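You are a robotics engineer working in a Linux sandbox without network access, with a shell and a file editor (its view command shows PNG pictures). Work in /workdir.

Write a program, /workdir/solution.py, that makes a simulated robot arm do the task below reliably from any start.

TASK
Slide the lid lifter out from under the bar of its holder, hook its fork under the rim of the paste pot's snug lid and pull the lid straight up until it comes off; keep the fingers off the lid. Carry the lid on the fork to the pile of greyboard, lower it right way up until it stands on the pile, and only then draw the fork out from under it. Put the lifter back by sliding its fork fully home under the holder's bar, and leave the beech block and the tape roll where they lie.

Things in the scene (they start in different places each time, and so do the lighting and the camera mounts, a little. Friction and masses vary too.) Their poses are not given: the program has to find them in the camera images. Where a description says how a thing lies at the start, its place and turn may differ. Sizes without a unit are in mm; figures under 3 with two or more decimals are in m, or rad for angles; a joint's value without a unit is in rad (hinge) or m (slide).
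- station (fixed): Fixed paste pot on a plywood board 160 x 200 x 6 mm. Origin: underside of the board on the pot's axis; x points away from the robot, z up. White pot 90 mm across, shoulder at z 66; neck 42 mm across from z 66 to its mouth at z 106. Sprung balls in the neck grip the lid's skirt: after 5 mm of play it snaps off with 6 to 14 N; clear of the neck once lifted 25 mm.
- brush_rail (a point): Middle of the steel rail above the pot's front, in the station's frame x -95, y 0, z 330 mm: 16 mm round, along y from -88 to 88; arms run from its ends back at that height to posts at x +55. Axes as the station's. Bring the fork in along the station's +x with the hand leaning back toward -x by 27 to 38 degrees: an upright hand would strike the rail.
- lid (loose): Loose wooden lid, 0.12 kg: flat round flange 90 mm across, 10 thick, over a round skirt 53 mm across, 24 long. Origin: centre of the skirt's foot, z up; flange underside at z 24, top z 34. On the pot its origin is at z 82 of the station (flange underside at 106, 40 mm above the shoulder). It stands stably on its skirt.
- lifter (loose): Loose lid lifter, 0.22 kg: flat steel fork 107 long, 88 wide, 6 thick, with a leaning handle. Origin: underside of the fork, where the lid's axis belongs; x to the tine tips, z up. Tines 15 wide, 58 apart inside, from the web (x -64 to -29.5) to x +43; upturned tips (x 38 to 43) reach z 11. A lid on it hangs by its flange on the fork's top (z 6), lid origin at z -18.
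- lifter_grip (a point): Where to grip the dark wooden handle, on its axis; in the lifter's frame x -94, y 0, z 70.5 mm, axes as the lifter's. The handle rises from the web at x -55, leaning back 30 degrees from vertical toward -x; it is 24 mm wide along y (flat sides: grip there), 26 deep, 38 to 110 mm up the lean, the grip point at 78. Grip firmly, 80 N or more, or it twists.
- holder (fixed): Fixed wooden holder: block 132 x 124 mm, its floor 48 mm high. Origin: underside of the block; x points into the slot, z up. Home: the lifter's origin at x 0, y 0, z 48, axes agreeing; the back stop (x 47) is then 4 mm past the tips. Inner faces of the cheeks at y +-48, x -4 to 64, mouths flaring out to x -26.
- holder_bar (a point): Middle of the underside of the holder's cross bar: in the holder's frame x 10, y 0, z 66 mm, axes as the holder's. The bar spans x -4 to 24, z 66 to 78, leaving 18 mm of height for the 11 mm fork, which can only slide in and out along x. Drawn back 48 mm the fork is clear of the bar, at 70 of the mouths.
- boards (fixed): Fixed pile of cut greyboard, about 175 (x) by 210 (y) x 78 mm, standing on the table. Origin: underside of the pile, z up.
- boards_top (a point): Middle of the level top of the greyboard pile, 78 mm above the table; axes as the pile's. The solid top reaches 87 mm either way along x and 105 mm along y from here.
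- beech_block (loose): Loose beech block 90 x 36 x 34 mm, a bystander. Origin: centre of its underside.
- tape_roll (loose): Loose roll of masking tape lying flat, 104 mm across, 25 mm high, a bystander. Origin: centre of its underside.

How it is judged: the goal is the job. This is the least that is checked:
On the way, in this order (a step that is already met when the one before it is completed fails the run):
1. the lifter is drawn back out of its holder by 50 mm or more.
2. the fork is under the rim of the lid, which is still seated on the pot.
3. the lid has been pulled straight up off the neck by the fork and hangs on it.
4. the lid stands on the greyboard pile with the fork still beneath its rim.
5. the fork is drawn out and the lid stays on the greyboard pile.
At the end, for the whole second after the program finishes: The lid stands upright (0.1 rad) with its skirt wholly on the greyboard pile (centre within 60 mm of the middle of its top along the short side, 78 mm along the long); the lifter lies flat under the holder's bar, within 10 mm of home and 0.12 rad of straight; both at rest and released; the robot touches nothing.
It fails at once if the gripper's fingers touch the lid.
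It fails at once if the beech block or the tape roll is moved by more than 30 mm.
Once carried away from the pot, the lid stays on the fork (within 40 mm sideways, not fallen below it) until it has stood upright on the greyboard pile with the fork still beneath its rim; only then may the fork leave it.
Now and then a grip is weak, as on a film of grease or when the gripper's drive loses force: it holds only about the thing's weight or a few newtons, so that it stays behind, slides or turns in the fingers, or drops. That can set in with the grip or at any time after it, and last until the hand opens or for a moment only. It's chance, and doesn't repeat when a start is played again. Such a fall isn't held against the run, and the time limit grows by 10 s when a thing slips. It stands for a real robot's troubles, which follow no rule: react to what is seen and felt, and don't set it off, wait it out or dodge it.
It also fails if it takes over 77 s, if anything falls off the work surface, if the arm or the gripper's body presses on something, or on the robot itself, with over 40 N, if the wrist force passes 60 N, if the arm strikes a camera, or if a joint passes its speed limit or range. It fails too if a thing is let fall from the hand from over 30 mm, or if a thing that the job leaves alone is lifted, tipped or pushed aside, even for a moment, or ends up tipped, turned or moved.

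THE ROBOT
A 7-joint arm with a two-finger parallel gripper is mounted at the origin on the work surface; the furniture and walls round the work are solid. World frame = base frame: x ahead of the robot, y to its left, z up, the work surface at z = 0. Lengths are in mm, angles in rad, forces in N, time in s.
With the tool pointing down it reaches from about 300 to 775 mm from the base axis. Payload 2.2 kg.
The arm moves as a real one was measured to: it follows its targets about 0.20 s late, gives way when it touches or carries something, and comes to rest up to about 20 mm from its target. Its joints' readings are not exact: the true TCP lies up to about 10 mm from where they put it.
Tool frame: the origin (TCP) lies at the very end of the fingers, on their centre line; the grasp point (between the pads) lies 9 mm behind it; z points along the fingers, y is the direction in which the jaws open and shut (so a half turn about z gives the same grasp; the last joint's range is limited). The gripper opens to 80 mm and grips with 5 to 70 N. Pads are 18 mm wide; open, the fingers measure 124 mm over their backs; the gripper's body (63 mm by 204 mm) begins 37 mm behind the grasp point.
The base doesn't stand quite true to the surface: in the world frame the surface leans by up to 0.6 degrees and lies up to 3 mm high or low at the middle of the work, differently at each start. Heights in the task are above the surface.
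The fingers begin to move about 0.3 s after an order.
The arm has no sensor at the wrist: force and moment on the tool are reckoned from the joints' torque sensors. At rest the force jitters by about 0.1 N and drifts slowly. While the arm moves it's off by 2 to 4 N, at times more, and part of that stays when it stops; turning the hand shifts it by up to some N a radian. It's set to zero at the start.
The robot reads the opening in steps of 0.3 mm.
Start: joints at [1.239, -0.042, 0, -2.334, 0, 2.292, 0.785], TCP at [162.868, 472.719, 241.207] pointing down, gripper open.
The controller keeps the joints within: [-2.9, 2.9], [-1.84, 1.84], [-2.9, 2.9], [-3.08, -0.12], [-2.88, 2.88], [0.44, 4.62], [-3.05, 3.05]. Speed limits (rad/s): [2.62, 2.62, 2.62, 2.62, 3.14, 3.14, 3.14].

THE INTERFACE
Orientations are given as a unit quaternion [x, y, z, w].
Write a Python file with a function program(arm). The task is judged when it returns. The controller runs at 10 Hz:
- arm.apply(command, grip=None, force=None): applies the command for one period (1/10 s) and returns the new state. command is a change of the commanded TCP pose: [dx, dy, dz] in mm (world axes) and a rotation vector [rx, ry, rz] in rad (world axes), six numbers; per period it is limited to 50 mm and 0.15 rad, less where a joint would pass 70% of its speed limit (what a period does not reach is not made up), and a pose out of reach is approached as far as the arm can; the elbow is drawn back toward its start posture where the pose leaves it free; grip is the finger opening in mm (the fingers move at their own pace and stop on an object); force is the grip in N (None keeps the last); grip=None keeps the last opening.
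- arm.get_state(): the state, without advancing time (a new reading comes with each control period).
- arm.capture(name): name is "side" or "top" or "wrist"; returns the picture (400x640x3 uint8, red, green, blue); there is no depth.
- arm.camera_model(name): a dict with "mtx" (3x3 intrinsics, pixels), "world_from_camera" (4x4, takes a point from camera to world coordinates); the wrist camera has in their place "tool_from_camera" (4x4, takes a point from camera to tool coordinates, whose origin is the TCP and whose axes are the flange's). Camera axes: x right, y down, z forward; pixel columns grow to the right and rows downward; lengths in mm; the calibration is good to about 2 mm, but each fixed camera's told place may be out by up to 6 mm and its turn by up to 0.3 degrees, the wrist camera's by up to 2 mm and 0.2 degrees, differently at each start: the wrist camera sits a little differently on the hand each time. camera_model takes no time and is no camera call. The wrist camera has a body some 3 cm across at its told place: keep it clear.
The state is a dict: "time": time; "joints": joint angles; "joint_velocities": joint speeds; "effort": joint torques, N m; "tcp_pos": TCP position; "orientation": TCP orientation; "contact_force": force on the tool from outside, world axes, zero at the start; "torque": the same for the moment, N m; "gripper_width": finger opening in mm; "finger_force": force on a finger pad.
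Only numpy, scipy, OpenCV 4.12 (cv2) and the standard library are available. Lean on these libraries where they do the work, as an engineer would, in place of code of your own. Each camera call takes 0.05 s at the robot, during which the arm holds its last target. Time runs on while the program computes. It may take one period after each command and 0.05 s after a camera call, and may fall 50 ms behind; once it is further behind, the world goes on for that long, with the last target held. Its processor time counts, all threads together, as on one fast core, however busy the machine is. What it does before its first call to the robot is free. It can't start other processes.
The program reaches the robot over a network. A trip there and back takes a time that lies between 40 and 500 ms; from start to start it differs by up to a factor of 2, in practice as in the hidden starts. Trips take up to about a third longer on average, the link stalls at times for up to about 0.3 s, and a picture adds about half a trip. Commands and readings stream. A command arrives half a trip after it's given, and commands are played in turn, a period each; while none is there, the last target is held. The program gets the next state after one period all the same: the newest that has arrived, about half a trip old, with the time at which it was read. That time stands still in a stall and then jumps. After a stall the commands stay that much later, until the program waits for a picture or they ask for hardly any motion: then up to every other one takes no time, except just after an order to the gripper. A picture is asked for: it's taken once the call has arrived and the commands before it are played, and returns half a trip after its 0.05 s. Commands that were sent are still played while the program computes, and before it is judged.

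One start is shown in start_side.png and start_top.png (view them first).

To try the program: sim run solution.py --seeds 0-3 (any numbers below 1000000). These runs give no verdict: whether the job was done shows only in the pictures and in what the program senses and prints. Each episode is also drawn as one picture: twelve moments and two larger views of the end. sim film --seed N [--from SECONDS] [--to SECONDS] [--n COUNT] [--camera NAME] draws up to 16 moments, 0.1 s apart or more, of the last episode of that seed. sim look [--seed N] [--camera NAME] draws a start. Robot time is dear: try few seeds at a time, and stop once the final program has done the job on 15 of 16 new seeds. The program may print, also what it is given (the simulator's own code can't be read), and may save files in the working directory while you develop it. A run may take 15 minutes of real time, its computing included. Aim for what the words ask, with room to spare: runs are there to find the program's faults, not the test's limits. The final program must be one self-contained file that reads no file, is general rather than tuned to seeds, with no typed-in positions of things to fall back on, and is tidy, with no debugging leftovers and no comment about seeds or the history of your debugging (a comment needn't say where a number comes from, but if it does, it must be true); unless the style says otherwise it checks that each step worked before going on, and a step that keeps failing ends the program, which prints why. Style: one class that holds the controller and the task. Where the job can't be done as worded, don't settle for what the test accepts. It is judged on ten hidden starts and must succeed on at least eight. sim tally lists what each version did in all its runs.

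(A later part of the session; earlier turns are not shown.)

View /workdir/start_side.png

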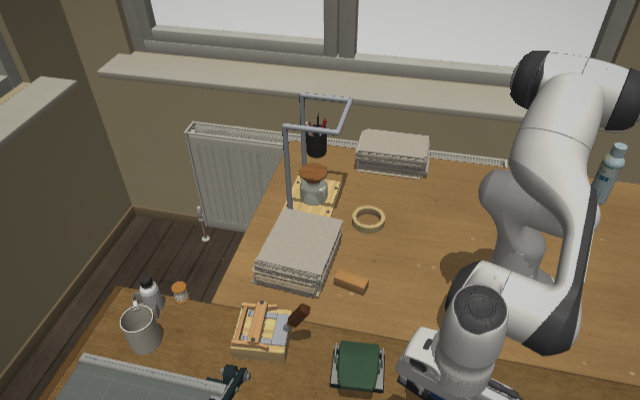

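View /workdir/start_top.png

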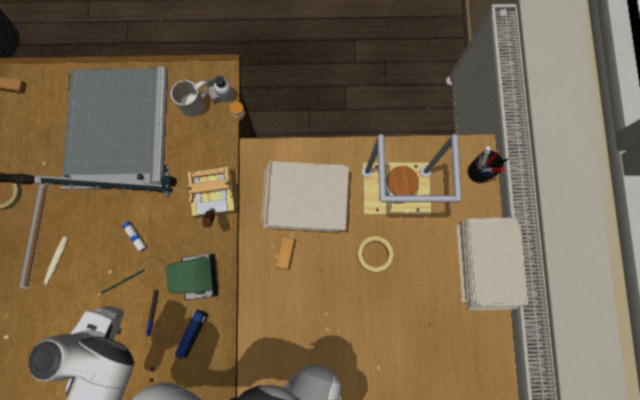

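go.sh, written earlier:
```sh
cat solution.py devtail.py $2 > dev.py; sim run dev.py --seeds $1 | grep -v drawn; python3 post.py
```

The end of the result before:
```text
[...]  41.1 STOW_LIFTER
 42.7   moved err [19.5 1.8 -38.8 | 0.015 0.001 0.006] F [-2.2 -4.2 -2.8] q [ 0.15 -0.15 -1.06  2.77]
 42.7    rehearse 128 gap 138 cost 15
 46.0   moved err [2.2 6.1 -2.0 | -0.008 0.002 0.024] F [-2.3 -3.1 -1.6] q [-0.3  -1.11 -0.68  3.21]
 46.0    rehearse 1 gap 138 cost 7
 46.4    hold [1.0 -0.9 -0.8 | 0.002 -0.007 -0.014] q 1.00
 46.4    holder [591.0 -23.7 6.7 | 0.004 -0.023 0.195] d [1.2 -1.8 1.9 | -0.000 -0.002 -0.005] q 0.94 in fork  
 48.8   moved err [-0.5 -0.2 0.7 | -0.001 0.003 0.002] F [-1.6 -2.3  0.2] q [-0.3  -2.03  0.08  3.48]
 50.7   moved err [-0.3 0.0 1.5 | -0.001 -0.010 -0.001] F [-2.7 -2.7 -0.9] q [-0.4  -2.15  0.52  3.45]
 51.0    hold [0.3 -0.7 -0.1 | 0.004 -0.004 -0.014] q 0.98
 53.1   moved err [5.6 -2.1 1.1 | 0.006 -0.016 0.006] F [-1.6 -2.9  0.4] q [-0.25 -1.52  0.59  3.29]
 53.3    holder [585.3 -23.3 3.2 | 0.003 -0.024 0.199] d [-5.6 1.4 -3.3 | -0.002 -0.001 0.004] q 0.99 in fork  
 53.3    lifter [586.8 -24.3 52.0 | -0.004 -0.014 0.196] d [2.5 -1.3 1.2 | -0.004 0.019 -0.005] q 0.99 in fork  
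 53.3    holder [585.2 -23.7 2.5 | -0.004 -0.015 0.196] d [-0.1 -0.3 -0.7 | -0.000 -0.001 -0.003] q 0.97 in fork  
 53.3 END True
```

```bash
cd /workdir && cat -n solution.py
```

```bash
cd /workdir && cat devtail.py go.sh ed.py fake.py; sim tally; cat d/r3da18b.txt
```

```text
     1	"""Take the paste pot's lid off with the lid lifter, stand it on the greyboard pile, stow the lifter.
     2	
     3	Things are found by fitting the outlines of their known shapes to the pictures: roughly in the top
     4	camera, then closely in the wrist camera. Motions are given as poses of the lifter's fork, whose place
     5	in the hand is measured again in each wrist picture; a lifter that has slipped is set down on the pile
     6	and gripped anew. With the hand leaning back the arm works near a singularity, where the way taken
     7	decides the posture it arrives in, so each transfer is first rehearsed on a model of the arm to keep
     8	the wrist off the rail. Lengths in mm, angles in rad.
     9	"""
    10	import itertools
    11	from collections import Counter, deque, namedtuple
    12	
    13	import cv2
    14	import numpy as np
    15	from numpy.linalg import inv, norm
    16	from scipy.interpolate import make_interp_spline
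    17	from scipy.optimize import least_squares
    18	from scipy.spatial.transform import Rotation
    19	
    20	
    21	def poses(vectors):
    22	    """4x4 poses from rows of position and rotation vector."""
    23	    matrices = np.tile(np.eye(4), (len(vectors), 1, 1))
    24	    matrices[:, :3, :3] = Rotation.from_rotvec(vectors[:, 3:]).as_matrix()
    25	    matrices[:, :3, 3] = vectors[:, :3]
    26	    return matrices
    27	
    28	
    29	def pose(x=0.0, y=0.0, z=0.0, rx=0.0, ry=0.0, rz=0.0):
    30	    return poses(np.array([[x, y, z, rx, ry, rz]], float))[0]
    31	
    32	
    33	def vector(matrix):
    34	    """Position and rotation vector of a 4x4 pose."""
    35	    return np.r_[matrix[:3, 3], Rotation.from_matrix(matrix[:3, :3]).as_rotvec()]
    36	
    37	
    38	def transform(matrix, points):
    39	    return points @ matrix[:3, :3].T + matrix[:3, 3]
    40	
    41	
    42	def span(limit, step):
    43	    """Values from -limit to limit, zero among them."""
    44	    return np.arange(-round(limit / step), round(limit / step) + 1) * step
    45	
    46	
    47	def box(xs, ys, zs, rounding=0.0):
    48	    """Points that span a box with rounded edges."""
    49	    signs = np.array(list(itertools.product((-1, 1), repeat=3)))
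    50	    limits = np.array([xs, ys, zs], float)
    51	    corners = limits.mean(1) + signs * (np.ptp(limits, axis=1) / 2 - rounding)
    52	    bulges = np.array(list(itertools.product((0, 1), repeat=3))[1:], float)
    53	    bulges *= rounding / norm(bulges, axis=1, keepdims=True)
    54	    return (corners[:, None] + signs[:, None] * bulges).reshape(-1, 3)
    55	
    56	
    57	def drum(rings, x=0.0, y=0.0):
    58	    """Points that span an upright round solid, given as (radius, height) rings."""
    59	    turn = np.linspace(0, 2 * np.pi, 48, endpoint=False)
    60	    return np.vstack([np.c_[x + r * np.cos(turn), y + r * np.sin(turn), np.full(48, z)] for r, z in rings])
    61	
    62	
    63	def moved(model, matrix):
    64	    return [(tint, [transform(matrix, solid) for solid in solids]) for tint, solids in model]
    65	
    66	
    67	def hiding(model):
    68	    """The same shapes, only hiding what is behind them."""
    69	    return [(UNUSED, solids) for _, solids in model]
    70	
    71	
    72	# A model lists layers from back to front. A layer is a union of convex solids, and says whether it
    73	# is greyer or redder than what surrounds it in a picture.
    74	GREYER, REDDER, UNUSED = 0, 1, None
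    75	HANDLE_AXIS = pose(-55, 0, 3, ry=-np.radians(30))
    76	FORK = [(GREYER, [box((-64, -29.5), (-44, 44), (0, 6), 1.5),
    77	                  transform(HANDLE_AXIS, box((-5, 5), (-7, 7), (0, 40)))]
    78	         + [box(xs, ys, zs, 1.5) for ys in ((-44, -29.4), (29.4, 44))
    79	            for xs, zs in (((-32, 43), (0, 6)), ((38, 43), (0, 11)))])]
    80	HANDLE = [(REDDER, [transform(HANDLE_AXIS, box((-12.7, 12.7), (-11.6, 11.6), (38, 110), 4.5))])]
    81	LIFTER = FORK + HANDLE
    82	LID = [(REDDER, [drum([(26.5, 0), (26.5, 24)]), drum([(42, 24), (44.8, 26.5), (44.8, 31), (42, 34)])])]
    83	BLOCK = [(GREYER, [box((-66, 66), (-61.7, 61.7), (0, 48), 3)])]
    84	CHEEKS = [(UNUSED, [box((47, 64), (-48, 48), (48, 66))]
    85	           + [box((-26, 64), ys, (48, 66)) for ys in ((-64, -48), (48, 64))])]
    86	BAR = [(UNUSED, [box((-4, 24), (-60, 60), (66, 78))]),
    87	       (GREYER, [drum([(5, 78), (5, 79)], 10, y) for y in (-54, 54)])]
    88	HOLDER = BLOCK + CHEEKS + BAR
    89	BOARD = [(GREYER, [box((-74, 86), (-100, 100), (0, 6))]),
    90	         (GREYER, [drum([(4.3, 6), (4.3, 7)], -61, y) for y in (-61.5, 61.5)])]
    91	POT = [(GREYER, [drum([(45, 6), (45, 58), (38, 66)])])]
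    92	RAIL = [(GREYER, [box((-103, -87), (-96, 96), (322, 338), 7)]
    93	         + [box(xs, ys, zs, 7) for ys in ((-96, -80), (80, 96))
    94	            for xs, zs in (((-103, 63), (322, 338)), ((47, 63), (6, 338)))])]
    95	PILE = [(GREYER, [box((-88, 88), (-106, 106), (0, 78))])]
    96	
    97	HOME = pose(z=48)                 # the lifter in the holder
    98	SEAT = pose(z=82)                 # the lid in the station
    99	HANG = pose(z=-18)                # the lid on the fork
   100	PILE_TOP = 78
   101	# The point between the pads in the lifter's frame, with the tool's axes. The lean and the small offset
   102	# to the back of the handle share the room at the rail between the wrist and its camera.
   103	GRASP = pose(-94, 0, 70.5, ry=-np.radians(28.5)) @ pose(-2, rx=np.pi)
   104	PADS = pose(z=-9)                 # the point between the pads in the tool's frame
   105	FULL_HOLD = PADS @ inv(GRASP)     # the lifter in the tool's frame, gripped as intended
   106	OVER_HANDLE = pose(-30, 0, 56)    # backs the open hand off the handle
   107	TIPPED = pose(ry=-np.radians(8))  # raises the tines, which takes the wrist camera under the rail
   108	GRIP_FORCE = 70                   # the most that the gripper gives
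   109	LOOSE_FORCE = 15                  # lets the handle turn between the pads
   110	TRAVEL_HEIGHT = 135               # fork height at which a hanging lid clears the pile and the holder
   111	HOOK_HEIGHT = 85                  # fork height in the station at which the tines straddle the skirt
   112	CLEAR_HEIGHT = 130                # and at which the skirt is clear of the neck
   113	SLACK_HEIGHT = 6.5                # fork height at which it touches neither a standing lid nor the pile
   114	LEVER = np.array([1, 1, 1, 100, 100, 100])  # makes turns comparable with lengths
   115	
   116	# The arm: modified Denavit-Hartenberg rows (a, d, alpha), and what its controller keeps to.
   117	LINKS = [pose(a, rx=alpha * np.pi / 2) @ pose(z=d) for a, d, alpha in
   118	         ((0, 333, 0), (0, 0, -1), (0, 316, 1), (82.5, 0, 1), (-82.5, 384, -1), (0, 0, 1), (88, 0, 1))]
   119	LAST_LINK_TO_TOOL = pose(z=219.6, rz=-np.pi / 4)
   120	JOINT_RANGE = np.array([[-2.9, -1.84, -2.9, -3.08, -2.88, 0.44, -3.05], [2.9, 1.84, 2.9, -0.12, 2.88, 4.62, 3.05]])
   121	JOINT_STEP = 0.07 * np.array([2.62, 2.62, 2.62, 2.62, 3.14, 3.14, 3.14])
   122	POSTURE_PULL = 0.055 * np.array([0, 1, 1, 1, 1, 1, 0])  # per period, toward the start posture
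   123	# Balls (link, x, y, z, radius) that cover the forearm and wrist, and the hand with its camera.
   124	WRIST_BALLS = np.array([(4, 0, 60, -130, 40), (4, 0, 85, -65, 42), (4, 0, 80, 0, 53), (4, 0, 40, 0, 54),
   125	                        (5, 0, 0, 5, 52), (5, 88, 35, 0, 47), (5, 88, -10, 0, 47)])
   126	HAND_BALLS = np.array([(6, 0, 0, 80, 45), (6, 52, 52, 135, 40), (6, -52, -52, 135, 40), (6, 40, -60, 128, 20)])
   127	CAMERA_RADIUS = 15
   128	
   129	View = namedtuple("View", "tints mtx from_world")
   130	Fit = namedtuple("Fit", "where points share")  # a pose, and how much of the outline lies on edges
   131	
   132	
   133	class StepFailed(Exception):
   134	    """A step did not have its effect."""
   135	
   136	
   137	class Slipped(StepFailed):
   138	    """The lifter has moved in the fingers or left them."""
   139	
   140	
   141	class LidLifting:
   142	    """Perception, arm control and the steps of the job."""
   143	
   144	    def __init__(self, arm):
   145	        self.arm = arm
   146	        self.state = arm.get_state()
   147	        self.start_joints = np.array(self.state["joints"])
   148	        self.target = self.tool()
   149	        self.recent_targets = deque([self.target] * 7, maxlen=7)
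   150	        self.recent_trims = deque([np.zeros(6)] * 5, maxlen=5)
   151	        self.free_force = self.state["contact_force"]
   152	        self.random = np.random.default_rng(0)
   153	        self.holder = self.station = self.pile = self.lid = None
   154	        self.lifter = None      # where the lifter lies while it is not gripped
   155	        self.hold = FULL_HOLD   # the lifter in the tool's frame
   156	        self.approach = pose()  # the turn of the line of approach about the pot's axis
   157	        self.gripping = False
   158	        self.slipped = False
   159	        self.lid_on = "pot"     # then "fork", then "pile"
   160	        self.way_out = []       # legs that lead from the present place of work into the open
   161	        self.done = False
   162	
   163	    # ---- Perception ----
   164	
   165	    def look(self, camera="wrist"):
   166	        """Take a picture, reduced to two colour ratios that shadows hardly change.
   167	
   168	        The first is high on the greyer things, the second on the redder ones.
   169	        """
   170	        picture = self.arm.capture(camera)
   171	        self.state = self.arm.get_state()
   172	        model = self.arm.camera_model(camera)
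   173	        place = self.tool() @ model["tool_from_camera"] if camera == "wrist" else model["world_from_camera"]
   174	        red, green, blue = cv2.split(np.log(picture.astype(np.float32) + 6))
   175	        tints = cv2.merge([blue + 0.25 * green - 1.25 * red, 1.5 * red - green - 0.5 * blue])
   176	        return View(cv2.GaussianBlur(tints, (0, 0), 0.7), model["mtx"], inv(place))
   177	
   178	    @staticmethod
   179	    def project(view, points):
   180	        rays = transform(view.mtx @ view.from_world[:3], points)
   181	        return rays[..., :2] / np.maximum(rays[..., 2:], 1.0)
   182	
   183	    @staticmethod
   184	    def sample(view, pixels, redder):
   185	        both = cv2.remap(view.tints, pixels.astype(np.float32), None, cv2.INTER_LINEAR,
   186	                         borderMode=cv2.BORDER_REPLICATE)
   187	        return np.where(redder, both[..., REDDER], both[..., GREYER])
   188	
   189	    def outline(self, view, model, where, cover, spacing):
   190	        """Visible outline points of a model, in its frame, their outward picture normals and their tints."""
   191	        labels = np.zeros(view.tints.shape[:2], np.uint8)
   192	        points, normals, owners = [], [], []
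   193	        for label, (tint, solids) in enumerate(moved(model, where) + hiding(cover), 1):
   194	            for solid in solids:
   195	                pixels = self.project(view, solid).clip(-2000, 2000)
   196	                hull = cv2.convexHull(pixels.astype(np.float32), returnPoints=False)[:, 0]
   197	                cv2.fillConvexPoly(labels, np.round(pixels[hull]).astype(np.int32), label)
   198	                if tint is UNUSED:
   199	                    continue
   200	                hull = np.r_[hull, hull[0]]
   201	                sides = np.diff(pixels[hull], axis=0)
   202	                arc = np.r_[0, np.cumsum(norm(sides, axis=1))]
   203	                at = np.arange(spacing / 2, arc[-1], spacing)
   204	                sides = sides[np.searchsorted(arc, at) - 1]
   205	                points.append(np.array([np.interp(at, arc, column) for column in solid[hull].T]).T)
   206	                normals.append(sides[:, ::-1] * [1, -1] / norm(sides, axis=1, keepdims=True))
   207	                owners.append(np.tile([label, tint], (len(at), 1)))
   208	        points, normals, (label, tint) = np.vstack(points), np.vstack(normals), np.vstack(owners).T
   209	        pixels = self.project(view, points)
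   210	        keep = np.all((pixels > 5) & (pixels < np.array(labels.shape[::-1]) - 6), axis=1)
   211	        for step, allowed in ((-1.5, np.equal), (2, np.less), (4, np.less)):
   212	            u, v = np.round(pixels[keep] + step * normals[keep]).astype(int).T
   213	            keep[keep] = allowed(labels[v, u], label[keep])
   214	        return transform(inv(where), points[keep]), normals[keep], tint[keep]
   215	
   216	    def search(self, view, model, starts, shifts, cover=(), gap=3.0, enough=20):
   217	        """Of the start poses, each shifted over a grid, the one with most contrast across its outline.
   218	
   219	        An outline of which less than enough points are in view counts for less.
   220	        """
   221	        shifts = np.array(list(itertools.product(*shifts)), float)
   222	        best, best_score = starts[0], -1.0
   223	        for start in starts:
   224	            points, normals, tint = self.outline(view, model, start, cover, 3.0)
   225	            if len(points) < 20:
   226	                continue
   227	            pick = np.linspace(0, len(points) - 1, 80).astype(int)
   228	            pixels = self.project(view, transform(start, points[pick]) + (shifts @ start[:3, :3].T)[:, None])
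   229	            across = gap * normals[pick]
   230	            contrast = self.sample(view, pixels - across, tint[pick]) - self.sample(view, pixels + across, tint[pick])
   231	            scores = np.clip(contrast / 0.15, -1, 1).mean(1) * min(len(points) / enough, 1)
   232	            if scores.max() > best_score:
   233	                best, best_score = start @ pose(*shifts[scores.argmax()]), scores.max()
   234	        return best, best_score
   235	
   236	    def refine(self, view, model, start, doubt, cover=(), reaches=(7, 4, 3)):
   237	        """Fit a model's outline to the nearby edges.
   238	
   239	        doubt says, for each of the six coordinates of the start pose, how far it may be out.
   240	        """
   241	        change, doubt = np.zeros(6), np.array(doubt, float)
   242	        for reach in reaches:
   243	            where = start @ pose(*change)
   244	            points, normals, tint = self.outline(view, model, where, cover, 5.0)
   245	            if len(points) < 12:
   246	                return Fit(where, 0, 0.0)
   247	            offsets = span(reach + 1, 0.25)
   248	            pixels = self.project(view, transform(where, points))
   249	            profiles = self.sample(view, pixels[:, None] + offsets[:, None] * normals[:, None], tint[:, None])
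   250	            drops = profiles[:, :-8] - profiles[:, 8:]
   251	            found = drops.max(1) > 0.035
   252	            edges = pixels + offsets[4:-4][drops.argmax(1), None] * normals
   253	
   254	            def misses(trial):
   255	                return np.sum((self.project(view, transform(start @ pose(*trial), points)) - edges) * normals, 1)
< truncated lines 256-542 >
...hides it."""
   543	        view = self.look()
   544	        if not self.in_holder(self.lifter):
   545	            cover = moved(LID, self.lid) if self.lid_on == "fork" else []
   546	            self.lifter = self.find_near(view, "lifter", LIFTER, self.lifter, 24, cover, tilt=0.01)
   547	            return cover
   548	        holder = self.find_near(view, "holder", HOLDER, self.holder, 24, moved(LIFTER, self.lifter))
   549	        guess = holder @ inv(self.holder) @ self.lifter
   550	        self.lifter = self.find_near(view, "lifter", LIFTER, guess, 16, moved(BAR, holder), tilt=0.02)
   551	        guess = pose(*holder[:3, 3], *vector(self.lifter)[3:5], vector(holder)[5])
   552	        holder = self.find_near(view, "holder", HOLDER, guess, 4, moved(LIFTER, self.lifter), tilt=0.002)
   553	        if self.lid_on == "pot":
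   554	            # The arm's readings shift and tilt the other fixtures much as they do the holder.
   555	            error = (vector(holder) - vector(self.holder)) * [1, 1, 1, 1, 1, 0]
   556	            self.station, self.pile = pose(*vector(self.station) + error), pose(*vector(self.pile) + error)
   557	        self.holder = holder
   558	        return moved(BAR, holder)
   559	
   560	    def pick_up(self):
   561	        """Grip the lifter's handle, wherever the lifter lies."""
   562	        self.hold = FULL_HOLD
   563	        distance = norm(vector(inv(self.fork()) @ self.lifter @ OVER_HANDLE) * LEVER)
   564	        if distance > 120:
   565	            work = [(pose(), 1.8), (pose(), 1.5), (pose(-75), 1.2), (pose(-90, 0, 60), 1)]
   566	            self.travel(self.lifter, OVER_HANDLE, work)
   567	        elif distance > 30:
   568	            self.move((self.lifter @ OVER_HANDLE, 120), within=8)
   569	        cover = self.sight_lifter()
   570	        self.way_out = [(self.lifter @ OVER_HANDLE, 80)]
   571	        self.move((self.lifter @ pose(-20, 0, 38), 90), (self.lifter, 70), within=2)
   572	        self.wait(11, grip=0, force=GRIP_FORCE)
   573	        view = self.look()
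   574	        if abs(self.state["gripper_width"] - 24) > 4 or self.state["finger_force"] < GRIP_FORCE / 2:
   575	            self.release()
   576	            raise StepFailed("the fingers do not hold the handle firmly")
   577	        self.gripping = True
   578	        self.hold = inv(self.tool()) @ self.lifter
   579	        if self.in_holder(self.lifter):
   580	            home = self.holder @ HOME
   581	            self.way_out = [(self.lifter @ pose(-3, 0, 2), 30), (home @ pose(-70, 0, 2.5), 80),
   582	                            (home @ pose(-85, 0, 20), 90), (home @ pose(-90, 0, 60), 150)]
   583	        else:
   584	            self.way_out = [(self.lifter @ pose(z=70), 100)]
   585	        self.check_hold(view, cover)
   586	
   587	    def hook_lid(self):
   588	        """Slide the fork under the rim of the seated lid."""
   589	        work = [(pose(-100, 0, HOOK_HEIGHT), 0.6), (pose(z=HOOK_HEIGHT), 3), (pose(z=HOOK_HEIGHT), 1),
   590	                (pose(z=CLEAR_HEIGHT), 3.5), (pose(-2, 0, CLEAR_HEIGHT) @ TIPPED, 1.3),
   591	                (pose(-55, 0, CLEAR_HEIGHT) @ TIPPED, 0.8), (pose(-120, 0, CLEAR_HEIGHT), 0.8)]
   592	        self.approach = self.travel(self.station, pose(-108, 0, 125), work, free_turn=0.14)
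   593	        view = self.look()
   594	        self.check_hold(view)
   595	        self.station = self.find_near(view, "pot", BOARD + POT + moved(LID, SEAT), self.station, 20,
   596	                                      moved(LIFTER, self.fork()))
   597	        self.check_camera_room()
   598	        self.way_out = [(self.at_pot(-110, HOOK_HEIGHT), 70), (self.at_pot(-125, TRAVEL_HEIGHT), 120)]
   599	        self.move((self.at_pot(-100, HOOK_HEIGHT), 90), (self.at_pot(-58, HOOK_HEIGHT), 70), within=3)
   600	        self.sight_lid_on_pot()
   601	        height = (inv(self.station) @ self.lid)[2, 3] + HOOK_HEIGHT - SEAT[2, 3]
   602	        self.move((self.at_pot(-55, height), 55), (self.at_pot(0, height), 55), within=2, firmness=0.7)
   603	        x, y, z = self.sight_lid_on_pot()
   604	        if abs(x) > 6 or abs(y) > 5 or abs(z + 3) > 8:
   605	            raise StepFailed("the fork is not under the lid's rim")
   606	
   607	    def sight_lid_on_pot(self):
   608	        """Measure the lid and place the station by it, allowing for a lid that a failed pull left raised."""
   609	        place = self.sight_lid(self.station @ SEAT)
   610	        x, y, z = (inv(self.station @ SEAT) @ self.lid)[:3, 3]
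   611	        self.station = self.station @ pose(x, y, z if z < 8 else 0)
   612	        return place
   613	
   614	    def check_camera_room(self):
   615	        """Make sure that, with this grip, the wrist camera stays off the rail when the lid comes free."""
   616	        camera = self.arm.camera_model("wrist")["tool_from_camera"]
   617	        lifted = self.at_pot(0, CLEAR_HEIGHT) @ inv(self.hold) @ camera
   618	        if self.rail_gap(lifted[:3, 3]) < CAMERA_RADIUS + 4:
   619	            raise Slipped("the grip would bring the wrist camera too near the rail")
   620	
   621	    def pull_lid(self):
   622	        """Pull the lid straight up until it snaps off and hangs on the fork, clear of the neck."""
   623	        self.way_out.insert(0, (self.at_pot(0, HOOK_HEIGHT), 40))
   624	        # The arm gives way until the lid snaps off and then springs up, so its height is not trimmed
   625	        # here and the pull grows slowly.
   626	        height, firmness = 116, np.array([0.4, 0.4, 0, 0.4, 0.4, 0.4])
   627	        self.move((self.at_pot(0, height), 35), firmness=firmness)
   628	        while (inv(self.station) @ self.fork())[2, 3] < 116:
   629	            if height > 160 or norm(self.load()) > 26:
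   630	                raise StepFailed("the lid does not come off")
   631	            height += 1.3
   632	            self.tick(vector(self.at_pot(0, height)), firmness)
   633	        self.sight_lid(self.fork() @ HANG)
   634	        if (inv(self.station) @ self.lid)[2, 3] < 92:
   635	            raise Slipped("the hand has risen without the lid")
   636	        for lean in (0, 0.03, 0.06):
   637	            self.move((self.at_pot(0, CLEAR_HEIGHT) @ pose(ry=-lean), 25), within=2)
   638	            place = self.sight_lid(self.fork() @ HANG)
   639	            if (inv(self.station) @ self.lid)[2, 3] > 108.5 and norm(place - HANG[:3, 3]) < 9:
   640	                break
   641	        else:
   642	            raise StepFailed("the lid does not hang on the fork, clear of the neck")
   643	        self.lid_on = "fork"
   644	        self.way_out = [(self.at_pot(-55, CLEAR_HEIGHT - 1) @ TIPPED, 70), (self.at_pot(-120, CLEAR_HEIGHT), 120)]
   645	        self.move((self.at_pot(-2, CLEAR_HEIGHT - 1) @ TIPPED, 40), within=5)
   646	
   647	    def take_lid(self):
   648	        self.hook_lid()
   649	        self.pull_lid()
   650	
   651	    def on_pile(self):
   652	        return norm((inv(self.pile_spot()) @ self.fork())[:3, 3]) < 50
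   653	
   654	    def stand_lid(self):
   655	        """Stand the lid on the pile, then draw the fork out from under it."""
   656	        if not self.on_pile():
   657	            work = [(pose(), 2), (pose(), 2), (pose(-100), 2), (pose(-115, 0, 55), 0.6)]
   658	            self.travel(self.pile_spot(), pose(z=85), work, free_turn=0.3)
   659	            if norm(self.sight_lid(self.fork() @ HANG) - HANG[:3, 3]) > 12:
   660	                raise StepFailed("the lid does not hang on the fork")
   661	            spot = self.level(self.pile_spot())
   662	            self.way_out = [(spot @ pose(z=85), 100)]
   663	            self.move((spot @ pose(z=35), 110), (spot @ pose(z=11), 45), within=3, firmness=0.6)
   664	        # The lid stands once it has stayed behind the sinking fork.
   665	        for _ in range(4):
   666	            place = self.sight_lid(self.fork() @ pose(z=-10))
   667	            if norm((place - [0, 0, -SLACK_HEIGHT]) / [8, 4, 3.5]) < 1:
   668	                break
   669	            self.move((self.level(self.lid) @ pose(z=SLACK_HEIGHT), 35), within=2, firmness=0.7)
   670	        else:
   671	            raise StepFailed("the lid does not come to stand on the pile")
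   672	        self.lid_on, stand = "pile", self.level(self.lid)
   673	        self.way_out = [(stand @ pose(-105, 0, SLACK_HEIGHT), 80), (stand @ pose(-120, 0, 55), 130)]
   674	        self.move((stand @ pose(-55, 0, SLACK_HEIGHT), 60), within=6, firmness=0.7)
   675	        self.lid = self.find_near(self.look(), "lid", LID, self.lid, 16)
   676	        if norm((inv(stand) @ self.lid)[:3, 3]) > 12:
   677	            self.lid_on, self.way_out = "fork", []
   678	            self.move((self.level(self.lid) @ pose(z=SLACK_HEIGHT), 50), within=3)
   679	            raise StepFailed("the lid did not stay where it was stood")
   680	
   681	    def sight_holder(self):
   682	        """Carry the lifter to above the holder's mouth and measure the holder from there."""
   683	        work = [(pose(-62), 2), (pose(), 2), (pose(), 1.5), (OVER_HANDLE, 1.2)]
   684	        self.travel(self.holder @ HOME, pose(-80, 0, 75), work)
   685	        view = self.look()
   686	        lifter = self.find_in_hand(view)
   687	        self.holder = self.find_near(view, "holder", HOLDER, self.holder, 14, moved(LIFTER, lifter))
   688	        return lifter
   689	
   690	    def stow_lifter(self):
   691	        """Slide the fork home under the holder's bar, let go and check how it lies."""
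   692	        if not self.in_holder(self.fork()):
   693	            lifter = self.sight_holder()
   694	            mouth = self.holder @ HOME @ pose(-64)
   695	            self.way_out = [(mouth @ pose(-12, 0, 3), 60), (mouth @ pose(-20, 0, 75), 120)]
   696	            if self.has_slipped(lifter):
   697	                self.lay_flat(lifter, mouth)
   698	            else:
   699	                self.hold = inv(self.tool()) @ lifter
   700	                self.move((mouth @ pose(-6, 0, 22), 110), (mouth @ pose(z=3), 45), within=2)
   701	        home = self.holder @ HOME
   702	        self.move((home @ pose(-10, 0, 2), 55), (home @ pose(z=0.5), 30), within=2.5, firmness=0.5)
   703	        self.lifter = self.find_in_hand(self.look(), moved(BAR, self.holder))
   704	        if norm((inv(home) @ self.lifter)[:3, 3] / [30, 8, 8]) > 1:
   705	            raise StepFailed("the fork has not gone into the holder")
   706	        self.release()
   707	        self.move((self.target @ self.hold @ OVER_HANDLE, 110), within=8)
   708	        self.sight_lifter()
   709	        miss = vector(inv(self.holder @ HOME) @ self.lifter)
   710	        if norm(miss[:3]) > 7 or norm(miss[3:]) > 0.08:
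   711	            raise StepFailed("the lifter is not fully home")
   712	        self.done = True
   713	
   714	    def lay_flat(self, lifter, spot):
   715	        """Rest the tips of a drooping lifter on a surface and sink the hand round them till it lies at spot."""
   716	        pads = inv(lifter) @ self.tool() @ PADS
   717	        arc = []
   718	        for droop in np.linspace(vector(inv(spot) @ lifter)[4], 0, 6):
   719	            point = spot @ pose(43, ry=droop) @ pose(-43) @ pads
   720	            arc.append(pose(*(point - spot @ inv(self.hold) @ PADS)[:3, 3]) @ spot)
   721	        clearance = np.clip(self.fork()[2, 3] - arc[0][2, 3], 0, 20)
   722	        self.move((arc[0] @ pose(z=clearance), 90), (arc[0], 40), within=4, firmness=0.5)
   723	        self.wait(1, force=LOOSE_FORCE)
   724	        self.move(*[(where, 60) for where in arc[1:]], within=4, firmness=np.array([0.5, 0.5, 0.2, 0.5, 0.5, 0.5]))
   725	        self.wait(4, force=GRIP_FORCE)
   726	        self.hold = inv(self.target) @ spot
   727	
   728	    def park_lifter(self):
   729	        """Set a lifter that has slipped down on the pile, with the lid if it carries it, and let go."""
   730	        if not self.on_pile():
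   731	            self.travel(self.pile_spot(), pose(z=95), [(pose(50, 0, 85), 1), (pose(), 2), (pose(), 6)])
   732	        spot = self.level(self.pile_spot())
   733	        load = moved(LID, HANG) if self.lid_on == "fork" else ()
   734	        self.lay_flat(self.find_in_hand(self.look(), load=load), spot)
   735	        self.release()
   736	        self.lifter = spot
   737	        if load:
   738	            self.lid = spot
   739	        self.move((spot @ OVER_HANDLE, 110), within=8)
   740	
   741	    def find_dropped_lifter(self):
   742	        """Look for a lifter that has left the fingers; it can be taken up again if it lies flat."""
   743	        self.release()
   744	        self.hold = FULL_HOLD
   745	        x, y, z, _, _, turn = vector(self.fork())
   746	        x = min(x - 20, self.station[0, 3] - 125) if abs(y - self.station[1, 3]) < 140 else x - 20
   747	        self.move((pose(x, y, z + 5, rz=turn), 120), (pose(x, y, max(z, 125), rz=turn), 120), within=8)
   748	        view = self.look()
   749	        model = FORK + (LID if self.lid_on == "fork" else []) + HANDLE
   750	        starts = [pose(x + 30, y, height, rz=turn + twist) for height in (0, 48, PILE_TOP) for twist in span(0.7, 0.14)]
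   751	        cover = moved(BAR, self.holder) + self.fingers()
   752	        rough, _ = self.search(view, model, starts, [span(120, 4), span(180, 4), [0]], cover, gap=4, enough=200)
   753	        rough, _ = self.search(view, model, [rough @ pose(rz=twist) for twist in span(0.15, 0.05)],
   754	                               [span(12, 2), span(12, 2), span(12, 4)], cover)
   755	        self.lifter = self.find_near(view, "dropped lifter", model, rough, 6, cover)
   756	        if self.lid_on == "fork":
   757	            self.lid = self.lifter
   758	
   759	    def next_step(self):
   760	        if self.pile is None:
   761	            return self.survey
   762	        if not self.gripping:
   763	            return self.find_dropped_lifter if self.lifter is None else self.pick_up
   764	        if self.slipped and self.lid_on != "pile":
   765	            return self.park_lifter
   766	        return {"pot": self.take_lid, "fork": self.stand_lid, "pile": self.stow_lifter}[self.lid_on]
   767	
   768	    def run(self):
   769	        failures = Counter()
   770	        while not self.done:
   771	            step = self.next_step()
   772	            try:
   773	                step()
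   774	            except StepFailed as failure:
   775	                self.slipped |= isinstance(failure, Slipped)
   776	                failures[step] += 1
   777	                if failures[step] == 3:
   778	                    print(f"Gave up at {step.__name__}: {failure}.")
   779	                    return
   780	                print(f"{step.__name__}: {failure}; trying again.")
   781	        print("The lid stands on the pile and the lifter is home.")
   782	
   783	
   784	def program(arm):
   785	    LidLifting(arm).run()
```

```text


import pickle, os, time as _t, traceback
np.set_printoptions(precision=2,suppress=True,linewidth=200)
def _v(T):
    v=vector(T); return '[%.1f %.1f %.1f | %.3f %.3f %.3f]'%tuple(v)
class Spy:
    def __init__(s,arm): s.a=arm;s.log=[];s.pics=[];s.o=None
    def __getattr__(s,n): return getattr(s.a,n)
    def put(s,k,v): s.f.write(pickle.dumps((k,v)))
    def apply(s,c,**k):
        k=s.meddle(k)
        st=s.a.apply(c,**k); s.put('log',dict(st,cmd=np.array(c),target=s.o.target,hold=s.o.hold,station=s.o.station,stage=s.o.stage)); return st
    def meddle(s,k): return k
    def capture(s,n):
        im=s.a.capture(n); s.put('pics',dict(im=im,cam=n,state=s.a.get_state(),model=s.a.camera_model(n),stage=s.o.stage,fits=[])); return im
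class Dev(LidLifting):
    stage=''; lines=[]
    def say(s,*a): s.f.write('%5.1f '%s.state['time']+' '.join(str(x) for x in a)+'\n')
    def refine(s,view,model,start,doubt,cover=(),*a,**k):
        r=super().refine(view,model,start,doubt,cover,*a,**k); w,q=r.where,r.share; s.arm.put('fit',(model,start,w,list(cover),q)); s.q=q; return r
    def find_near(s,view,name,model,guess,*a,**k):
        w=super().find_near(view,name,model,guess,*a,**k); s.say('  ',name,_v(w),'d',_v(inv(guess)@w),'q %.2f'%s.q,'in fork',_v(inv(s.fork())@w) if name=='lid' else '', 'z/st %.1f'%(inv(s.station)@w)[2,3] if name=='lid' else ''); return w
    def find_in_hand(s,*a,**k):
        w=super().find_in_hand(*a,**k); s.say('   hold',_v(inv(PADS)@inv(s.tool())@w@GRASP),'q %.2f'%s.q); return w
    def rehearse(s,p,*a):
        g,c=super().rehearse(p,*a)
        if not a: s.say('   rehearse',len(p),'gap %.0f cost %.0f'%(g[c.argmin()],c.min()))
        return g,c
    def move(s,*a,**k):
        try: return super().move(*a,**k)
        finally: s.say('  moved err',_v(inv(s.target@s.hold)@s.fork()),'F',np.round(s.state['contact_force'],1),'q',s.state['joints'][[1,2,4,5]])
def _wrap(n):
    f=getattr(LidLifting,n)
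    def g(s,*a,**k):
        s.stage=n; s.say(n.upper())
        try: return f(s,*a,**k)
        except Exception as e: s.say('!!',n,repr(e)); raise
    g.__name__=n; setattr(Dev,n,g)
for _n in 'survey pick_up hook_lid pull_lid stand_lid stow_lifter park_lifter lay_flat find_dropped_lifter'.split(): _wrap(_n)
def program(arm):
    n='d/r'+os.urandom(3).hex(); print(n,flush=True)
    spy=Spy(arm); o=Dev(spy); spy.o=o; o.lines=[]; spy.f=open(n+'.raw','wb',buffering=0); o.f=open(n+'.txt','w',buffering=1)
    try: o.run()
    except Exception: traceback.print_exc(); o.say(traceback.format_exc())
    o.say('END',o.done)
cat solution.py devtail.py $2 > dev.py; sim run dev.py --seeds $1 | grep -v drawn; python3 post.py
s=open('solution.py').read()
def rep(a,b):
    global s
    assert s.count(a)>=1,a
    s=s.replace(a,b)
def block(a,b,new):
    global s
    i=s.index(a);j=s.index(b,i);s=s[:i]+new+s[j:]
def save(): open('solution.py','w').write(s)
import sys,time,importlib
import numpy as np, ks
from ks import bfk,berr,LO,HI,VM,Q0,R,SPH,layout,norm,inv
S=importlib.import_module('solution');pose,vector=S.pose,S.vector
from clr import rail
CAM=np.eye(4);CAM[:3,3]=[70.9,-14.7,-92.1]
class Arm:
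    def __init__(s,r):
        s.k=r.uniform(.048,.065);s.qc=Q0.copy();s.q=Q0.copy();s.pl=Q0.copy();s.hist=[Q0.copy()]*3;s.t=0;s.w=80;s.log=[];s.sag=r.normal(0,.004,7);s.o=None
    def get_state(s):
        E=bfk(s.q[None])[0][0];return dict(time=s.t,joints=s.q.copy(),tcp_pos=E[:3,3],orientation=R.from_matrix(E[:3,:3]).as_quat(),contact_force=np.zeros(3),gripper_width=s.w,finger_force=70)
    def camera_model(s,n): return dict(tool_from_camera=CAM)
    def apply(s,c,grip=None,force=None):
        if grip is not None: s.w=max(grip,24)
        q=s.qc[None];E,J,_=bfk(q);T=E.copy();T[0,:3,3]+=c[:3];T[0,:3,:3]=R.from_rotvec(c[3:]).as_matrix()@E[0,:3,:3]
        n=np.linalg.svd(J)[2][:,-1];p=q+n*(n*(Q0-q)*[0,1,1,1,1,1,0]).sum(1)[:,None]*s.k
        for i in range(3):
            E,J,_=bfk(p);Jt=J.transpose(0,2,1);p=np.clip(p+(Jt@np.linalg.solve(J@Jt+1e-4*np.eye(6),berr(T,E)[...,None]))[...,0],LO,HI)
        d=(p-q)[0];s.qc=s.qc+d/max(1,np.abs(d/VM).max());s.hist=s.hist[1:]+[s.qc]
        db=np.array([.007,.005,.007,.006,.012,.012,.015]);s.pl=np.clip(s.pl,s.hist[1]-db,s.hist[1]+db);s.q=s.q+.45*(s.pl+s.sag-s.q);s.t+=.1
        s.log.append((s.q.copy(),s.o.stage,norm(s.o.path_error()*S.LEVER)));return s.get_state()
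class F(S.LidLifting):
    stage=''
    def look(s,c='wrist'): s.arm.t+=.3
    def survey(s): s.holder,s.station,s.pile=s.P;s.lifter,s.lid=s.holder@S.HOME,s.station@S.SEAT
    def find_near(s,v,name,m,g,*a,**k):
        if name=='lid' and s.lid_on=='fork':
            l=s.fork()@S.HANG;l[2,3]=max(l[2,3],78);return l
        return g
    def find_in_hand(s,*a,**k): return s.fork()
    def next_step(s): f=super().next_step();s.stage=s.big=f.__name__;return f
    def leave(s): s.stage='leave_'+s.big;super().leave();s.stage='travel_'+s.big
    def travel(s,*a,**k): o=super().travel(*a,**k);s.stage=s.big;return o
    def rehearse(s,r,*w): s.n+=len(r)>100;t=time.process_time();o=super().rehearse(r,*w);s.ct+=time.process_time()-t;return o
def one(seed):
    import io,contextlib
    r=np.random.default_rng(seed);P=layout(r);a=Arm(r);o=F(a);a.o=o;o.P=P;o.n=0;o.ct=0;b=io.StringIO()
    with contextlib.redirect_stdout(b): o.run()
    Q=np.array([l[0] for l in a.log]);E,J,Ts=bfk(Q);st=P[1]
    c=np.stack([(inv(st)@Ts[:,f]@np.r_[x,1])[:,:3] for f,x,_ in SPH]+[(inv(st)@E@CAM[:,3])[:,:3]],1);rr=np.array([s[2] for s in SPH]+[15])
    C=norm(c[:,:,None]-rail,axis=3).min(2)-rr-8;i=C[:,:8].min(1).argmin();er=np.array([l[2] for l in a.log]);tr=np.array([l[1].startswith('travel') for l in a.log])
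    return dict(seed=seed,done=o.done,t=a.t,clr=C[i,:8].min(),at=a.log[i][1],cam=C[:,-1].min(),l7=C[:,8].min(),lim=np.minimum(Q-LO,HI-Q).min(),et=er[tr].max(),ew=(er*~tr).max(),ewat=a.log[np.argmax(er*~tr)][1],n=o.n,ct=o.ct,q2=abs(Q[:,1]).max(),low=(c[:,:8,2]-rr[:8]).min(),msg=b.getvalue().split('\n')[:-2 if o.done else -1],P=[vector(p)[[0,1,5]].round(2).tolist() for p in P])
if __name__=='__main__':
    import multiprocessing as mp
    res=mp.Pool(4).map(one,range(int(sys.argv[1])),1)
    for k in 't clr cam l7 lim et ew n ct q2 low'.split(): print(k,np.percentile([r[k] for r in res],[0,3,10,50,90,97,100]))
    print('done',np.mean([r['done'] for r in res]))
    for r in res:
        if r['clr']<8 or r['msg'] or r['cam']<3 or r['n']>4: print(r['seed'],'t %.0f clr %.0f cam %.0f n %d'%(r['t'],r['clr'],r['cam'],r['n']),r['at'],r['P'],[m[:45] for m in r['msg']])
    from collections import Counter;print(Counter(r['ewat'] for r in res if r['ew']>15))
version 1, probe.py: 1 runs, on seeds 0; peak wrist force 0 N, highest fall 0 mm, largest shift of a thing to be left alone 0 mm
version 2, ex1.py: 1 runs, on seeds 0; peak wrist force 1 N, highest fall 0 mm, largest shift of a thing to be left alone 0 mm
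version 3, dev.py: 1 runs, on seeds 0; peak wrist force 19 N, highest fall 0 mm, largest shift of a thing to be left alone 0 mm
version 4, dev.py: 3 runs, on seeds 1-3; peak wrist force 15 N, highest fall 0 mm, largest shift of a thing to be left alone 0 mm
version 5, dev.py: 3 runs, on seeds 3-5; peak wrist force 18 N, highest fall 868 mm, largest shift of a thing to be left alone 0 mm
version 6, dev.py: 2 runs, on seeds 3,5; peak wrist force 40 N, highest fall 0 mm, largest shift of a thing to be left alone 0 mm
version 7, dev.py: 3 runs, on seeds 3,6-7; peak wrist force 22 N, highest fall 0 mm, largest shift of a thing to be left alone 0 mm
The program as it stands hasn't run.
  0.0 SURVEY
  0.2 PICK_UP
  0.2    rehearse 128 gap 27 cost 55
  8.2   moved err [-18.8 -6.3 3.3 | 0.002 -0.016 -0.008] F [-0.9 -3.5 -2.8] q [-0.24 -2.35 -0.    3.19]
  8.2    rehearse 1 gap 26 cost 10
  8.5    holder [638.2 -285.3 -0.1 | -0.001 -0.003 -0.202] d [10.2 6.2 -0.1 | -0.000 -0.003 0.025] q 0.84 in fork  
  8.5    lifter [637.1 -283.9 49.6 | -0.004 -0.020 -0.212] d [-1.2 1.2 1.7 | -0.001 -0.017 -0.010] q 1.00 in fork  
  8.5    holder [638.9 -285.1 0.6 | -0.004 -0.020 -0.190] d [0.6 0.4 0.7 | -0.000 -0.001 0.012] q 1.00 in fork  
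 11.1   moved err [-0.8 0.6 1.4 | 0.004 0.001 -0.003] F [-1.1 -2.9 -1.1] q [-0.46 -2.75  0.05  3.26]
 12.4    hold [-3.8 -0.2 -2.9 | 0.001 -0.006 0.001] q 0.95
 12.4 HOOK_LID
 14.4   moved err [19.6 2.8 -23.0 | 0.016 -0.018 -0.003] F [-0.6 -3.3 -4.2] q [-0.33 -2.29  0.3   3.3 ]
 14.4    rehearse 128 gap 36 cost 84
 21.8   moved err [-3.5 2.7 -2.8 | 0.004 0.027 0.016] F [ 0.3 -2.7 -2.1] q [-0.33 -0.54  0.76  3.1 ]
 21.8    rehearse 1 gap 36 cost 58
 22.2    hold [-3.6 -0.2 -3.4 | 0.001 -0.005 0.000] q 0.99
 22.2    pot [580.4 -76.5 2.6 | -0.009 -0.019 0.043] d [-1.3 -2.9 2.0 | -0.005 0.001 0.002] q 0.81 in fork  
 24.4   moved err [0.4 0.8 1.6 | 0.009 -0.010 0.003] F [-1.2 -0.9 -3. ] q [-0.34 -1.54  0.68  3.34]
 24.6    lid [577.3 -74.5 84.9 | -0.009 -0.020 0.048] d [-1.5 1.2 0.4 | 0.000 -0.000 0.005] q 1.00 in fork [55.0 3.1 -5.5 | -0.002 0.009 -0.130] z/st 82.4
 24.6    hold [-3.6 -0.2 -3.0 | -0.000 -0.011 -0.002] q 0.99
 26.6   moved err [0.0 0.0 -0.6 | -0.003 -0.008 -0.004] F [ 0.4 -1.6 -3.8] q [-0.3  -1.94  0.52  3.32]
 26.8    lid [576.5 -73.9 84.3 | -0.009 -0.021 0.041] d [-0.8 0.7 -0.6 | 0.001 -0.002 -0.003] q 1.00 in fork [-1.5 1.5 -3.6 | 0.004 0.004 -0.134] z/st 81.4
 26.8    hold [-4.4 0.1 -2.6 | 0.004 0.002 0.001] q 0.99
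 26.8 PULL_LID
 28.1   moved err [-2.3 2.0 -6.9 | 0.013 0.005 0.002] F [  3.5  -3.8 -13.6] q [-0.2  -1.65  0.44  3.19]
 28.9    lid [576.2 -73.4 107.1 | -0.019 -0.015 0.185] d [1.9 -0.6 6.0 | -0.002 -0.003 0.005] q 1.00 in fork [0.3 1.5 -16.9 | 0.003 0.002 0.007] z/st 104.8
 28.9    hold [-4.0 -0.1 -3.1 | 0.000 -0.001 -0.002] q 0.98
 30.6   moved err [-0.7 -1.1 -1.0 | -0.008 0.006 -0.002] F [ 0.8 -1.9 -3.7] q [-0.17 -1.35  0.38  3.14]
 30.8    lid [576.1 -72.8 112.0 | -0.019 -0.013 0.162] d [1.2 2.0 -1.2 | -0.000 -0.000 -0.013] q 1.00 in fork [1.1 1.7 -19.3 | 0.000 -0.000 -0.014] z/st 109.8
 30.8    hold [-4.2 -0.0 -3.0 | 0.001 -0.002 -0.004] q 0.96
 32.1   moved err [-1.2 0.4 -0.9 | 0.005 0.047 -0.007] F [ 0.3 -1.5 -5. ] q [-0.31 -1.55  0.33  3.33]
 32.1 STAND_LID
 33.9   moved err [21.6 0.1 1.3 | -0.007 -0.049 0.011] F [ 0.6 -1.9 -5. ] q [-0.4  -0.88  0.26  3.24]
 33.9    rehearse 128 gap 78 cost 65
 38.8   moved err [-5.2 2.9 0.8 | 0.018 0.012 -0.017] F [-0.6 -2.9 -5.1] q [-0.19  1.77 -0.39  2.89]
 38.8    rehearse 1 gap 135 cost 4
 39.2    lid [610.2 204.0 148.6 | 0.019 -0.012 -0.195] d [3.7 9.2 2.3 | 0.003 -0.001 -0.003] q 1.00 in fork [1.6 1.2 -19.2 | -0.015 -0.006 -0.012] z/st 148.1
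 39.2    hold [-4.7 0.1 -2.2 | 0.003 0.003 -0.002] q 0.95
 41.7   moved err [-0.2 -0.0 2.6 | 0.000 -0.002 -0.001] F [-1.3 -2.1 -2.8] q [-0.41  2.16 -0.06  3.11]
 42.0    lid [611.7 190.9 79.7 | 0.001 -0.029 -0.186] d [1.0 -0.2 -2.4 | 0.001 -0.000 -0.008] q 1.00 in fork [0.9 0.2 -10.5 | 0.001 0.000 -0.008] z/st 79.1
 42.0    hold [-4.2 -0.2 -2.9 | 0.001 0.001 -0.001] q 0.98
 42.8   moved err [-1.0 -0.6 1.4 | 0.000 -0.002 -0.001] F [-0.9 -2.5 -2.8] q [-0.42  2.18 -0.05  3.12]
 43.0    lid [611.7 191.1 80.4 | -0.000 -0.027 -0.185] d [0.9 0.7 2.7 | 0.001 -0.001 -0.005] q 1.00 in fork [0.5 0.9 -6.7 | 0.002 -0.001 -0.005] z/st 79.8
 43.0    hold [-4.1 -0.2 -3.0 | 0.001 -0.000 0.000] q 0.98
 45.4   moved err [4.5 -0.8 0.7 | -0.004 -0.010 -0.005] F [-0.7 -1.  -4.7] q [-0.42  1.98 -0.07  3.14]
 45.7    lid [611.0 192.8 80.3 | 0.000 -0.027 -0.175] d [-1.0 1.5 -0.0 | 0.001 0.000 0.010] q 1.00 in fork [52.8 1.7 -7.6 | 0.003 0.003 0.007] z/st 79.8
 45.7 STOW_LIFTER
 47.2   moved err [9.1 2.0 -12.2 | 0.017 -0.015 -0.003] F [ 0.6 -4.3 -4. ] q [-0.39  1.46 -0.1   3.07]
 47.2    rehearse 128 gap -10 cost 234
 52.2   moved err [-4.0 -1.2 3.9 | -0.017 -0.006 -0.008] F [-0.3 -1.7 -3.6] q [-0.19 -1.97  0.05  3.19]
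 52.2    rehearse 1 gap -8 cost 184
 52.2    rehearse 320 gap 40 cost 147
 57.8   moved err [-1.2 0.1 -0.1 | 0.011 -0.016 -0.021] F [ 0.5 -2.7 -2.2] q [ 0.28 -0.2  -2.2   3.53]
 57.8    rehearse 1 gap 40 cost 62
 58.0    hold [-3.6 -0.3 -3.4 | -0.001 -0.006 -0.000] q 0.97
 58.0    holder [630.5 -285.3 -2.7 | -0.004 -0.021 -0.175] d [-8.2 -1.7 -3.1 | -0.000 -0.000 0.015] q 0.83 in fork  
 60.6   moved err [4.8 -0.3 3.9 | 0.005 -0.015 0.006] F [-1.5 -2.8  3.3] q [ 0.43  0.02 -1.41  3.43]
 63.5   moved err [2.2 -2.2 8.9 | -0.009 -0.015 -0.006] F [-5.3 -1.2 13.7] q [ 0.49  0.37 -0.56  3.27]
 63.9    hold [-4.2 -0.1 -2.9 | 0.006 0.006 0.001] q 0.95
 63.9 !! stow_lifter StepFailed('the fork has not gone into the holder')
 63.9 STOW_LIFTER
 66.0   moved err [3.3 -2.3 8.2 | -0.005 -0.009 -0.004] F [-2.6 -3.7 17.2] q [ 0.48  0.41 -0.28  3.26]
 66.3    hold [-4.2 -0.2 -2.8 | 0.001 0.014 0.001] q 0.96
 66.3 !! stow_lifter StepFailed('the fork has not gone into the holder')
 66.3 STOW_LIFTER
 68.4   moved err [0.9 -1.1 8.0 | -0.003 -0.006 0.003] F [-0.4 -4.  15.5] q [ 0.48  0.44 -0.17  3.26]
 68.8    hold [-4.0 -0.2 -2.9 | -0.001 0.012 -0.001] q 0.90
 68.8 !! stow_lifter StepFailed('the fork has not gone into the holder')
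 68.8 END False
```

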